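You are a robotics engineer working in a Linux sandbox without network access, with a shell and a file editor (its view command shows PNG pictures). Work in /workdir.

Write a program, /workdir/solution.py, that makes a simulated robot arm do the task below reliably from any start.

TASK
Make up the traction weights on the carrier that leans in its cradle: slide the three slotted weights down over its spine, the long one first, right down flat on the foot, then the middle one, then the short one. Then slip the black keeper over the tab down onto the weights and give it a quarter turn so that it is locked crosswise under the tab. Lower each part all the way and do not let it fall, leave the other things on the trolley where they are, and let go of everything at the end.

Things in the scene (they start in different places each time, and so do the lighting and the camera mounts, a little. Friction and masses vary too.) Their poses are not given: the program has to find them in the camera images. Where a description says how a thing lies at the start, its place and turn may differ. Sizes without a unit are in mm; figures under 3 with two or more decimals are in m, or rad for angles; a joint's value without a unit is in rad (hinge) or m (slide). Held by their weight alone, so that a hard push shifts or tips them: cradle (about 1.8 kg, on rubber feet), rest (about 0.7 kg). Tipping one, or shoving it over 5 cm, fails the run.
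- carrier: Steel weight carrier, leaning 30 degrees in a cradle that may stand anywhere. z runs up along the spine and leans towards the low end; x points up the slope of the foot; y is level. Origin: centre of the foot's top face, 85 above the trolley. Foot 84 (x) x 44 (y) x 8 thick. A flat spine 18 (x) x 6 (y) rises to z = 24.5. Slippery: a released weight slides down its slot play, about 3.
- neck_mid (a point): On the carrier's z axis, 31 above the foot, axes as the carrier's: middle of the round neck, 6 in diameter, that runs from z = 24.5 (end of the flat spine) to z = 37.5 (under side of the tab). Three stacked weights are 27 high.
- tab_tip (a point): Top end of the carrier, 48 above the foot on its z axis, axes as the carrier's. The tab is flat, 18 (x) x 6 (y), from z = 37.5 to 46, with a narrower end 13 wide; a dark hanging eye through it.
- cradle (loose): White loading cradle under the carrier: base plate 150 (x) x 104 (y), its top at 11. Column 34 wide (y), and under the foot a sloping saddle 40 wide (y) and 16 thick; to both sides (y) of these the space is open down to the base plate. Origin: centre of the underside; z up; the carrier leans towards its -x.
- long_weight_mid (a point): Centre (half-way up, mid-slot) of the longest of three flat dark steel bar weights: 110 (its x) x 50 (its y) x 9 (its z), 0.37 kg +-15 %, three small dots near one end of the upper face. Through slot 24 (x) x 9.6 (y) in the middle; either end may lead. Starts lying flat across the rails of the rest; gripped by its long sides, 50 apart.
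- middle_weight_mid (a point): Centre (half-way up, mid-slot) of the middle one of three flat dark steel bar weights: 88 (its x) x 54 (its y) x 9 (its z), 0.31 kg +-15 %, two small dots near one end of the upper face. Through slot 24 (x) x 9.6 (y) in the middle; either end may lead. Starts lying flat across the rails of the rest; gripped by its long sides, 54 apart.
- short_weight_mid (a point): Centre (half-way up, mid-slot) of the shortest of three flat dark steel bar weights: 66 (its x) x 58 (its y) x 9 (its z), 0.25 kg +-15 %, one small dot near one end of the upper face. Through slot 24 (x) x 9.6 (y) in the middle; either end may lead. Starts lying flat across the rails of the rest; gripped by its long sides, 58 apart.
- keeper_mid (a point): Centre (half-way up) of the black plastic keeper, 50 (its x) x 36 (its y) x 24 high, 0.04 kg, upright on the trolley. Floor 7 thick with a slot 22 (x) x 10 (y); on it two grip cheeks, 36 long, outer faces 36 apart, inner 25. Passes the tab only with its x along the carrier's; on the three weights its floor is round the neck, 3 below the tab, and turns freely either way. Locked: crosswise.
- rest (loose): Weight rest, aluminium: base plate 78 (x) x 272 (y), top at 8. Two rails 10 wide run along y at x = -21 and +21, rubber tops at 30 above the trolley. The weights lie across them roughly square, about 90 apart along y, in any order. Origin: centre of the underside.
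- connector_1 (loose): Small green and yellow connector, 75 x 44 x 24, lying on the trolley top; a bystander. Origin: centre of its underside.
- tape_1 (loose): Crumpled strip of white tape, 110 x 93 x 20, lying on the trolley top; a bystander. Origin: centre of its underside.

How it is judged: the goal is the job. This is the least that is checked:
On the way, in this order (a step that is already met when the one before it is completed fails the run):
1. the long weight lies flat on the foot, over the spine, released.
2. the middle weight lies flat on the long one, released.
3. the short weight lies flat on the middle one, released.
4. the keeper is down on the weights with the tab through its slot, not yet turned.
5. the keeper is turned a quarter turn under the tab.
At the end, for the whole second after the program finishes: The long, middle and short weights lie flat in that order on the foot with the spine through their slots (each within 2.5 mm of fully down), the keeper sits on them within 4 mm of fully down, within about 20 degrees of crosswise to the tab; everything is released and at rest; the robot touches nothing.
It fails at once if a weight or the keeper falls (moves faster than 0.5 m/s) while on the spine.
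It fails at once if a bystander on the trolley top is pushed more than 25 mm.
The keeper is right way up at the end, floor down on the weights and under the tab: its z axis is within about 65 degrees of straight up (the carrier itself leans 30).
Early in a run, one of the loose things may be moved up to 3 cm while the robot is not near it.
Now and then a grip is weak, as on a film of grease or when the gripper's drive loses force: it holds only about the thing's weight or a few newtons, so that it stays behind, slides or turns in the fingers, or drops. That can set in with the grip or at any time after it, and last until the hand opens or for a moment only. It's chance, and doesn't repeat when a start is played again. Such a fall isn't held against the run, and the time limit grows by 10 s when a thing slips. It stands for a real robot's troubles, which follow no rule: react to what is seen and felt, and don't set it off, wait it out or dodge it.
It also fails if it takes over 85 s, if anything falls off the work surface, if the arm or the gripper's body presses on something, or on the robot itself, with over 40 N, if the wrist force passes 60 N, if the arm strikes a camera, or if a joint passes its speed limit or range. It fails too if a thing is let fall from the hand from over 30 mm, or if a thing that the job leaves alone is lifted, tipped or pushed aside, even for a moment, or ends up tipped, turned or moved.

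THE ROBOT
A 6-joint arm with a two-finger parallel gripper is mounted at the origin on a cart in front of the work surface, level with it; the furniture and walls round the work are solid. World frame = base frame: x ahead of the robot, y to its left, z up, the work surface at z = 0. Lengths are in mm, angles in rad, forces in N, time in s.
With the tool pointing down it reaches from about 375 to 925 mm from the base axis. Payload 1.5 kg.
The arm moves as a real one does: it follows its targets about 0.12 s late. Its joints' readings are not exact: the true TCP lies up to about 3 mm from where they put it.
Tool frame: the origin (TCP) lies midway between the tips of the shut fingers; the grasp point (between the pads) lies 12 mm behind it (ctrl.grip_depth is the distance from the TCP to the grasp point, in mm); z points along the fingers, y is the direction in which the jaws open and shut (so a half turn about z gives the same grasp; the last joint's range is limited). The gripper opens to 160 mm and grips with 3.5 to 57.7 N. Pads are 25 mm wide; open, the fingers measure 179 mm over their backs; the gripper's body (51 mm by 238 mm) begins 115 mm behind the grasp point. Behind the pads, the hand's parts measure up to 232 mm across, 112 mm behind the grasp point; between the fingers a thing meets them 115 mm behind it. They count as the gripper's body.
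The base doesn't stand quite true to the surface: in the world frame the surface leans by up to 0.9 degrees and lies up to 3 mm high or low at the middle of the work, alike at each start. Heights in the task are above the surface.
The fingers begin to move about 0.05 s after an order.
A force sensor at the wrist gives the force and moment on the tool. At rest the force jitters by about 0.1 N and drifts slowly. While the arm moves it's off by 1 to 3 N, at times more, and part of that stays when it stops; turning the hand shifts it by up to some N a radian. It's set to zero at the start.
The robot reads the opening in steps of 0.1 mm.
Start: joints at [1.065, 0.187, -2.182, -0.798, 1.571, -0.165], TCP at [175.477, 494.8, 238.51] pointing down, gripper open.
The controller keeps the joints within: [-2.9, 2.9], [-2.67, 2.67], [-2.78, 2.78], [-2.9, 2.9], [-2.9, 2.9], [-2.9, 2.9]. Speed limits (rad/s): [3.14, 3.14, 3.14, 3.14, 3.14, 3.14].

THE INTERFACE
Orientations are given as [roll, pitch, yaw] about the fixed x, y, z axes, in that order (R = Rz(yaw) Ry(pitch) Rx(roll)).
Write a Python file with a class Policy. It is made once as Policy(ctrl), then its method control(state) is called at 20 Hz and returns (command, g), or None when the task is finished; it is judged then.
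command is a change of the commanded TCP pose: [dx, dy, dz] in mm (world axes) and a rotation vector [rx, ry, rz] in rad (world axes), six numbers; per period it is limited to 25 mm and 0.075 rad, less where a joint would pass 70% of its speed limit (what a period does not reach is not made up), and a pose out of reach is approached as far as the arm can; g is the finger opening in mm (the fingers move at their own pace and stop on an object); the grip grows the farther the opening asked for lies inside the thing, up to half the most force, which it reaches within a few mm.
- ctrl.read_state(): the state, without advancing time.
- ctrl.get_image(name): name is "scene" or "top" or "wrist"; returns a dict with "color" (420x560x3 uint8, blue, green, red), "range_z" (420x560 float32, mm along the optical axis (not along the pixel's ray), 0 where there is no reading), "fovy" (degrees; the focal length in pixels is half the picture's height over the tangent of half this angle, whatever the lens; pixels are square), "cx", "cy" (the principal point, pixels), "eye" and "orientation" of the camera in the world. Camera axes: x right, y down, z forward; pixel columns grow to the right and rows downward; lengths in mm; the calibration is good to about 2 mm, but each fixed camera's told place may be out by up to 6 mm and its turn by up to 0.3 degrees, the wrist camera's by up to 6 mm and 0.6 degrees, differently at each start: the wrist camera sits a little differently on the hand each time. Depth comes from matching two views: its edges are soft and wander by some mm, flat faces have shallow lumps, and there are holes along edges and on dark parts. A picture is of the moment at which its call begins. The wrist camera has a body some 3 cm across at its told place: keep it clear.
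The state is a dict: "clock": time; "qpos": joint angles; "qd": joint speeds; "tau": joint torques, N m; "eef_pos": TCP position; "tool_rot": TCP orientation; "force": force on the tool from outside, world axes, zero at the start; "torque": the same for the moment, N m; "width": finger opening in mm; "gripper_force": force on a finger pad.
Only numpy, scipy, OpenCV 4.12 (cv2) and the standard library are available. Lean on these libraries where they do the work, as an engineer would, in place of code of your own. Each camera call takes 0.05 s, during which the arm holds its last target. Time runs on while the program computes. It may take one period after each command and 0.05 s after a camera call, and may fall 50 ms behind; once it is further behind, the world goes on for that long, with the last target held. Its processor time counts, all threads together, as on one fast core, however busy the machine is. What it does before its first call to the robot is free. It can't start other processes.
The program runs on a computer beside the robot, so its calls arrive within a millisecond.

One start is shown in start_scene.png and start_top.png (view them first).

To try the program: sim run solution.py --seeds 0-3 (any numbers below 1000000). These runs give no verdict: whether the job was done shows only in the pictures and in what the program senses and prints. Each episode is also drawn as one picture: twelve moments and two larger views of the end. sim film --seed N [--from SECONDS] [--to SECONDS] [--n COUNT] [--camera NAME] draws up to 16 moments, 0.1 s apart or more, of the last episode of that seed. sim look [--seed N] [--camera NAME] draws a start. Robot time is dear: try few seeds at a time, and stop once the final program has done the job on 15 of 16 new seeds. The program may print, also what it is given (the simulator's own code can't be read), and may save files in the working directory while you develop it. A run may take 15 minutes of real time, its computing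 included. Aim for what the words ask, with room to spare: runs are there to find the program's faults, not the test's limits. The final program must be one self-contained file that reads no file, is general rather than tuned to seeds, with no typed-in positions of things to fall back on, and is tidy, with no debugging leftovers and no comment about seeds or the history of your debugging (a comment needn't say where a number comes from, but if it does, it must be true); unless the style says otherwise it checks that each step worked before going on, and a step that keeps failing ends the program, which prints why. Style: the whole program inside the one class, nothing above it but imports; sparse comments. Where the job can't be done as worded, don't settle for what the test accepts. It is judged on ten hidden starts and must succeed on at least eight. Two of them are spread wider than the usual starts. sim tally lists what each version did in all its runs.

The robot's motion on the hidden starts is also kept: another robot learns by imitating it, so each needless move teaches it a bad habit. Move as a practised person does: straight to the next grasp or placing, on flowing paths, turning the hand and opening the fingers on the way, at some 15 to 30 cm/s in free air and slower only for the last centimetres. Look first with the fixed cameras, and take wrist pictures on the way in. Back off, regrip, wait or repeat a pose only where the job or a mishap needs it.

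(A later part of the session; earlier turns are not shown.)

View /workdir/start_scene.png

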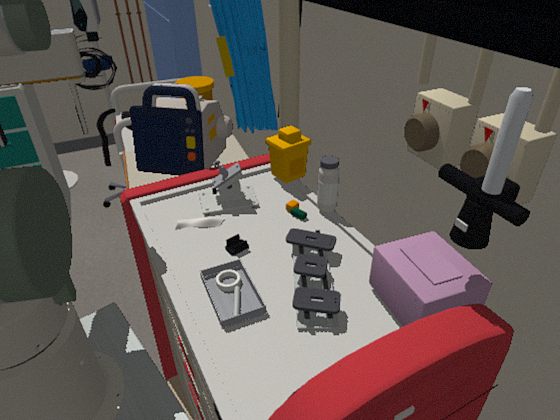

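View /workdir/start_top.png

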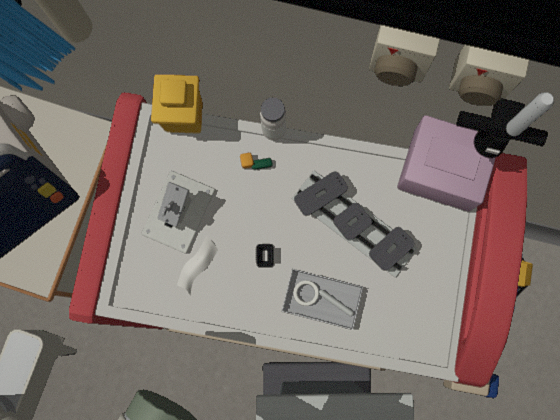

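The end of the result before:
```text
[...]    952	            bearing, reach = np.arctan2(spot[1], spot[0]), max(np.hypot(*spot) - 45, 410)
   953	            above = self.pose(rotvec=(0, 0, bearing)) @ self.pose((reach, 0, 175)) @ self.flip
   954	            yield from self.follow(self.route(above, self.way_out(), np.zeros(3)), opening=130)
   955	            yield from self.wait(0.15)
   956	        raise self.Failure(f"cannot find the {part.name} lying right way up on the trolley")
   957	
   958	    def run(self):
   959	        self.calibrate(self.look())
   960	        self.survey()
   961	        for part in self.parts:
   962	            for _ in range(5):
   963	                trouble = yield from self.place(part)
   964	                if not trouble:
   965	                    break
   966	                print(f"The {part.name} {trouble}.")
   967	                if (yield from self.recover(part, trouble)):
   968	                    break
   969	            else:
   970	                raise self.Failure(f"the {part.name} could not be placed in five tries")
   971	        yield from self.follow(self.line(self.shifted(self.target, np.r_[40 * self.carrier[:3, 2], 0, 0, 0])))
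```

```bash
cd /workdir && cat mkdev.py; ls d | head -30; sed -n 711,718p solution.py; cat v.py; sim tally
```

```text
import sys
src=open('solution.py').read().replace('class Policy:','class Base:')
src+='''

import pickle,time,os
class Tap:
    def __init__(s,c): s.c=c;s.ims=[];s.last=None;s.k=None
    def read_state(s): s.last=s.c.read_state();return s.last
    def get_image(s,n):
        im=s.c.get_image(n);s.ims.append((n,s.last,im))
        if n=='top' and not s.k: s.k='%d'%abs(im['eye'][0]*1000);s.f=open('/workdir/d/r_%s.stream'%s.k,'wb');s.t=open('/workdir/d/r_%s.txt'%s.k,'w');print('log',s.k);s.put('im',s.ims[0])
        s.put('im',s.ims[-1]);return im
    def put(s,kind,x):
        if s.k and kind=='im':
            n='/workdir/d/im_%s_%d.pkl'%(s.k,getattr(s,'n',0));s.n=getattr(s,'n',0)+1;pickle.dump(x,open(n,'wb'));x=n
        if s.k: pickle.dump((kind,x),s.f);s.f.flush()
class Policy(Base):
    def __init__(s,c):
        np.set_printoptions(suppress=True,precision=2,linewidth=200)
        super().__init__(Tap(c));s.log=[];s.fits=[];s.lines=[]
    def say(s,*a): s.out('%6.2f '%s.state['clock']+' '.join(str(np.round(x,2)) if isinstance(x,float) else str(x) for x in a))
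    def out(s,x): s.ctrl.t.write(x+'\\n');s.ctrl.t.flush()
    def fmt(s,T): return np.r_[T[:3,3],np.degrees(Rotation.from_matrix(T[:3,:3]).as_euler('xyz'))]
    def control(s,st):
        t=time.process_time()
        r=super().control(st)
        t=time.process_time()-t
        if t>.09: s.say('cpu',t)
        s.log.append((st,s.sent.copy(),s.opening,t));s.ctrl.put('log',s.log[-1])
        if r is None:
            q=np.array([l[0]['qpos'] for l in s.log]);print('qmin',q.min(0)[2:4],'q6',q[:,5].min().round(2),q[:,5].max().round(2),'cradle',s.fmt(s.cradle)[[0,1,5]].round(),'|',' '.join(getattr(s,'summ',[])))
        elif st['gripper_force']<15 and s.opening<st['width']-4 and s.log[-2][0]['gripper_force']>20: s.say('WEAK',st['gripper_force']);s.note('WEAK@%.1f'%st['clock'])
        return r
    def note(s,x): s.summ=getattr(s,'summ',[])+[x]
    def fit(s,v,start,model,*a,**k):
        r=super().fit(v,start,model,*a,**k);s.lastfits=getattr(s,'lastfits',[])+['%.2f/%d'%(r.score,r.count)];s.lastT=r.T;return r
    def pop(s):
        x=getattr(s,'lastfits',[]);s.lastfits=[];return x
    def track_cradle(s,v,part=None):
        tip=s.lean@s.pose((0,0,48));old=s.cradle@tip
        r=super().track_cradle(v,part);s.say('cradle',r,s.pop(),'im',len(s.ctrl.ims)-1,'meas',s.fmt(np.linalg.solve(old,s.lastT@tip)),'est',s.fmt(s.cradle@tip),'doubt',s.doubt,'hand',np.linalg.solve(s.carrier,v.hand)[:3,3].round())
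        return r
    def track_part(s,v,part):
        r=super().track_part(v,part);s.say('part',r,s.pop(),'im',len(s.ctrl.ims)-1,s.fmt(part.T),'hand',np.linalg.solve(part.T,v.hand)[:3,3].round());return r
    def track_held(s,v,part):
        r=super().track_held(v,part);s.say('held',r,s.pop(),'im',len(s.ctrl.ims)-1,s.fmt(s.flip@s.held),'on carrier',s.fmt(np.linalg.solve(s.carrier,v.hand@s.held)));return r
    def seated(s,v,part,*a):
        r=super().seated(v,part,*a);s.say('seated',r,s.pop(),'im',len(s.ctrl.ims)-1,s.fmt(np.linalg.solve(s.carrier,s.lastT)));return r
    def confirm(s,part,v):
        old=s.carrier;r=super().confirm(part,v);s.note('e'+str(np.linalg.solve(old,s.carrier@s.pose((0,0,46)))[:2,3].round(1)).replace(' ','',1) if r else 'unconfirmed');return r
    def on_trolley(s,v,part):
        r=super().on_trolley(v,part);s.say('on_trolley',r,s.pop(),'im',len(s.ctrl.ims)-1,s.fmt(part.T));return r
    def on_spine(s,v,part):
        r=super().on_spine(v,part);s.say('on_spine',r,s.pop(),'im',len(s.ctrl.ims)-1,s.fmt(part.T));return r
    def survey(s):
        super().survey();s.say('survey',s.pop(),s.fmt(s.cradle))
    def choose_grip(s,part):
        r=super().choose_grip(part);p=s.fmt(r@s.flip)[4];s.say('grip',part.name,s.fmt(part.T),'pitch',p);s.note('p%d'%round(p));return r
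    def follow(s,path,*a,**k):
        s.say('follow',s.cradle[:2,3],'T',path.time[-1],'L',path.track[0,7],'w',s.state['width'],'gf',s.state['gripper_force'])
        r=yield from super().follow(path,*a,**k)
        s.say('  ->',r)
        if r:s.note(r[:7]+'@%.1f'%s.state['clock'])
        return r
    def lower(s,part,aim):
        n=len(s.log);r=yield from super().lower(part,aim)
        F=np.array([l[0]['force'] for l in s.log[n:]]+[s.state['force']]);F=(F-F[min(3,len(F)-1)])@s.carrier[:3,:3]
        r=np.linalg.solve(s.carrier,s.hand@s.held)[2,3];s.say('lower',r,'F',abs(F).max(0));s.note('h%s/F%.0f'%('-' if r is None else '%.1f'%(r-part.seat),abs(F[:,:2]).max()))
'''
if len(sys.argv)>1: src+=open(sys.argv[1]).read()
open('dev.py','w').write(src)
a.png
all_scene.png
all_top.png
b.png
ex1.pkl
im_287544_0.pkl
im_287544_1.pkl
im_287544_10.pkl
im_287544_11.pkl
im_287544_12.pkl
im_287544_13.pkl
im_287544_14.pkl
im_287544_15.pkl
im_287544_16.pkl
im_287544_17.pkl
im_287544_18.pkl
im_287544_19.pkl
im_287544_2.pkl
im_287544_20.pkl
im_287544_21.pkl
im_287544_22.pkl
im_287544_23.pkl
im_287544_24.pkl
im_287544_25.pkl
im_287544_26.pkl
im_287544_27.pkl
im_287544_28.pkl
im_287544_29.pkl
im_287544_3.pkl
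im_287544_30.pkl
    def fetch(self, part):
        """Goes to the part and closes on it. Returns what went wrong, if anything."""
        if self.on_axis(part.T):
            grip = self.grip_pose(part)
            part.T = min((part.T, part.T @ self.pose(rotvec=(0, 0, np.pi))), key=lambda T: -T[:3, 0] @ self.hand[:3, 0])
        else:
            grip = self.choose_grip(part)
        path = self.route(part.T @ grip, self.way_out(), 30 * part.T[:3, 2])
from lib import *
import sys,glob,os
np.set_printoptions(suppress=True,precision=2,linewidth=190)
f=sys.argv[1];a,b=map(float,sys.argv[2:4])
d=load(f);pp=None
for st,T,g,c in d['log']:
    if a<=st['clock']<=b:
        print('%.2f'%st['clock'],st['eef_pos'],T[:3,3]-st['eef_pos'],'v',0 if pp is None else round(np.linalg.norm(st['eef_pos']-pp[1])/(st['clock']-pp[0])),'F',st['force'],'%.1f %.1f %.0f'%(st['width'],st['gripper_force'],g))
    pp=st['clock'],st['eef_pos']
versions 1-2: 9 runs
version 3, dev.py: 1 runs, on seeds 0; peak wrist force 11 N, highest fall 0 mm, largest shift of a thing to be left alone 0 mm
version 4, dev.py: 2 runs, on seeds 1-2; peak wrist force 14 N, highest fall 0 mm, largest shift of a thing to be left alone 0 mm
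version 5, dev.py: 6 runs, on seeds 1-6; peak wrist force 56 N, highest fall 0 mm, largest shift of a thing to be left alone 0 mm
version 6, dev.py: 4 runs, on seeds 1-3,5; peak wrist force 11 N, highest fall 0 mm, largest shift of a thing to be left alone 0 mm
version 7, grab.py: 16 runs, on seeds 8-23; peak wrist force 0 N, highest fall 0 mm, largest shift of a thing to be left alone 0 mm
version 8, dev.py: 8 runs, on seeds 8-15; peak wrist force 10 N, highest fall 0 mm, largest shift of a thing to be left alone 0 mm
version 9, dev.py: 1 runs, on seeds 16; peak wrist force 7 N, highest fall 19 mm, largest shift of a thing to be left alone 0 mm
version 10, dev.py: 1 runs, on seeds 17; peak wrist force 28 N, highest fall 60 mm, largest shift of a thing to be left alone 1 mm
version 11, dev.py: 3 runs, on seeds 17-19; peak wrist force 65 N, highest fall 71 mm, largest shift of a thing to be left alone 14 mm
version 12, dev.py: 3 runs, on seeds 17-19; peak wrist force 12 N, highest fall 67 mm, largest shift of a thing to be left alone 46 mm
version 13, dev.py: 1 runs, on seeds 20; peak wrist force 21 N, highest fall 0 mm, largest shift of a thing to be left alone 0 mm
version 14, dev.py: 2 runs, on seeds 21,23; peak wrist force 14 N, highest fall 0 mm, largest shift of a thing to be left alone 0 mm
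The program as it stands hasn't run.
```

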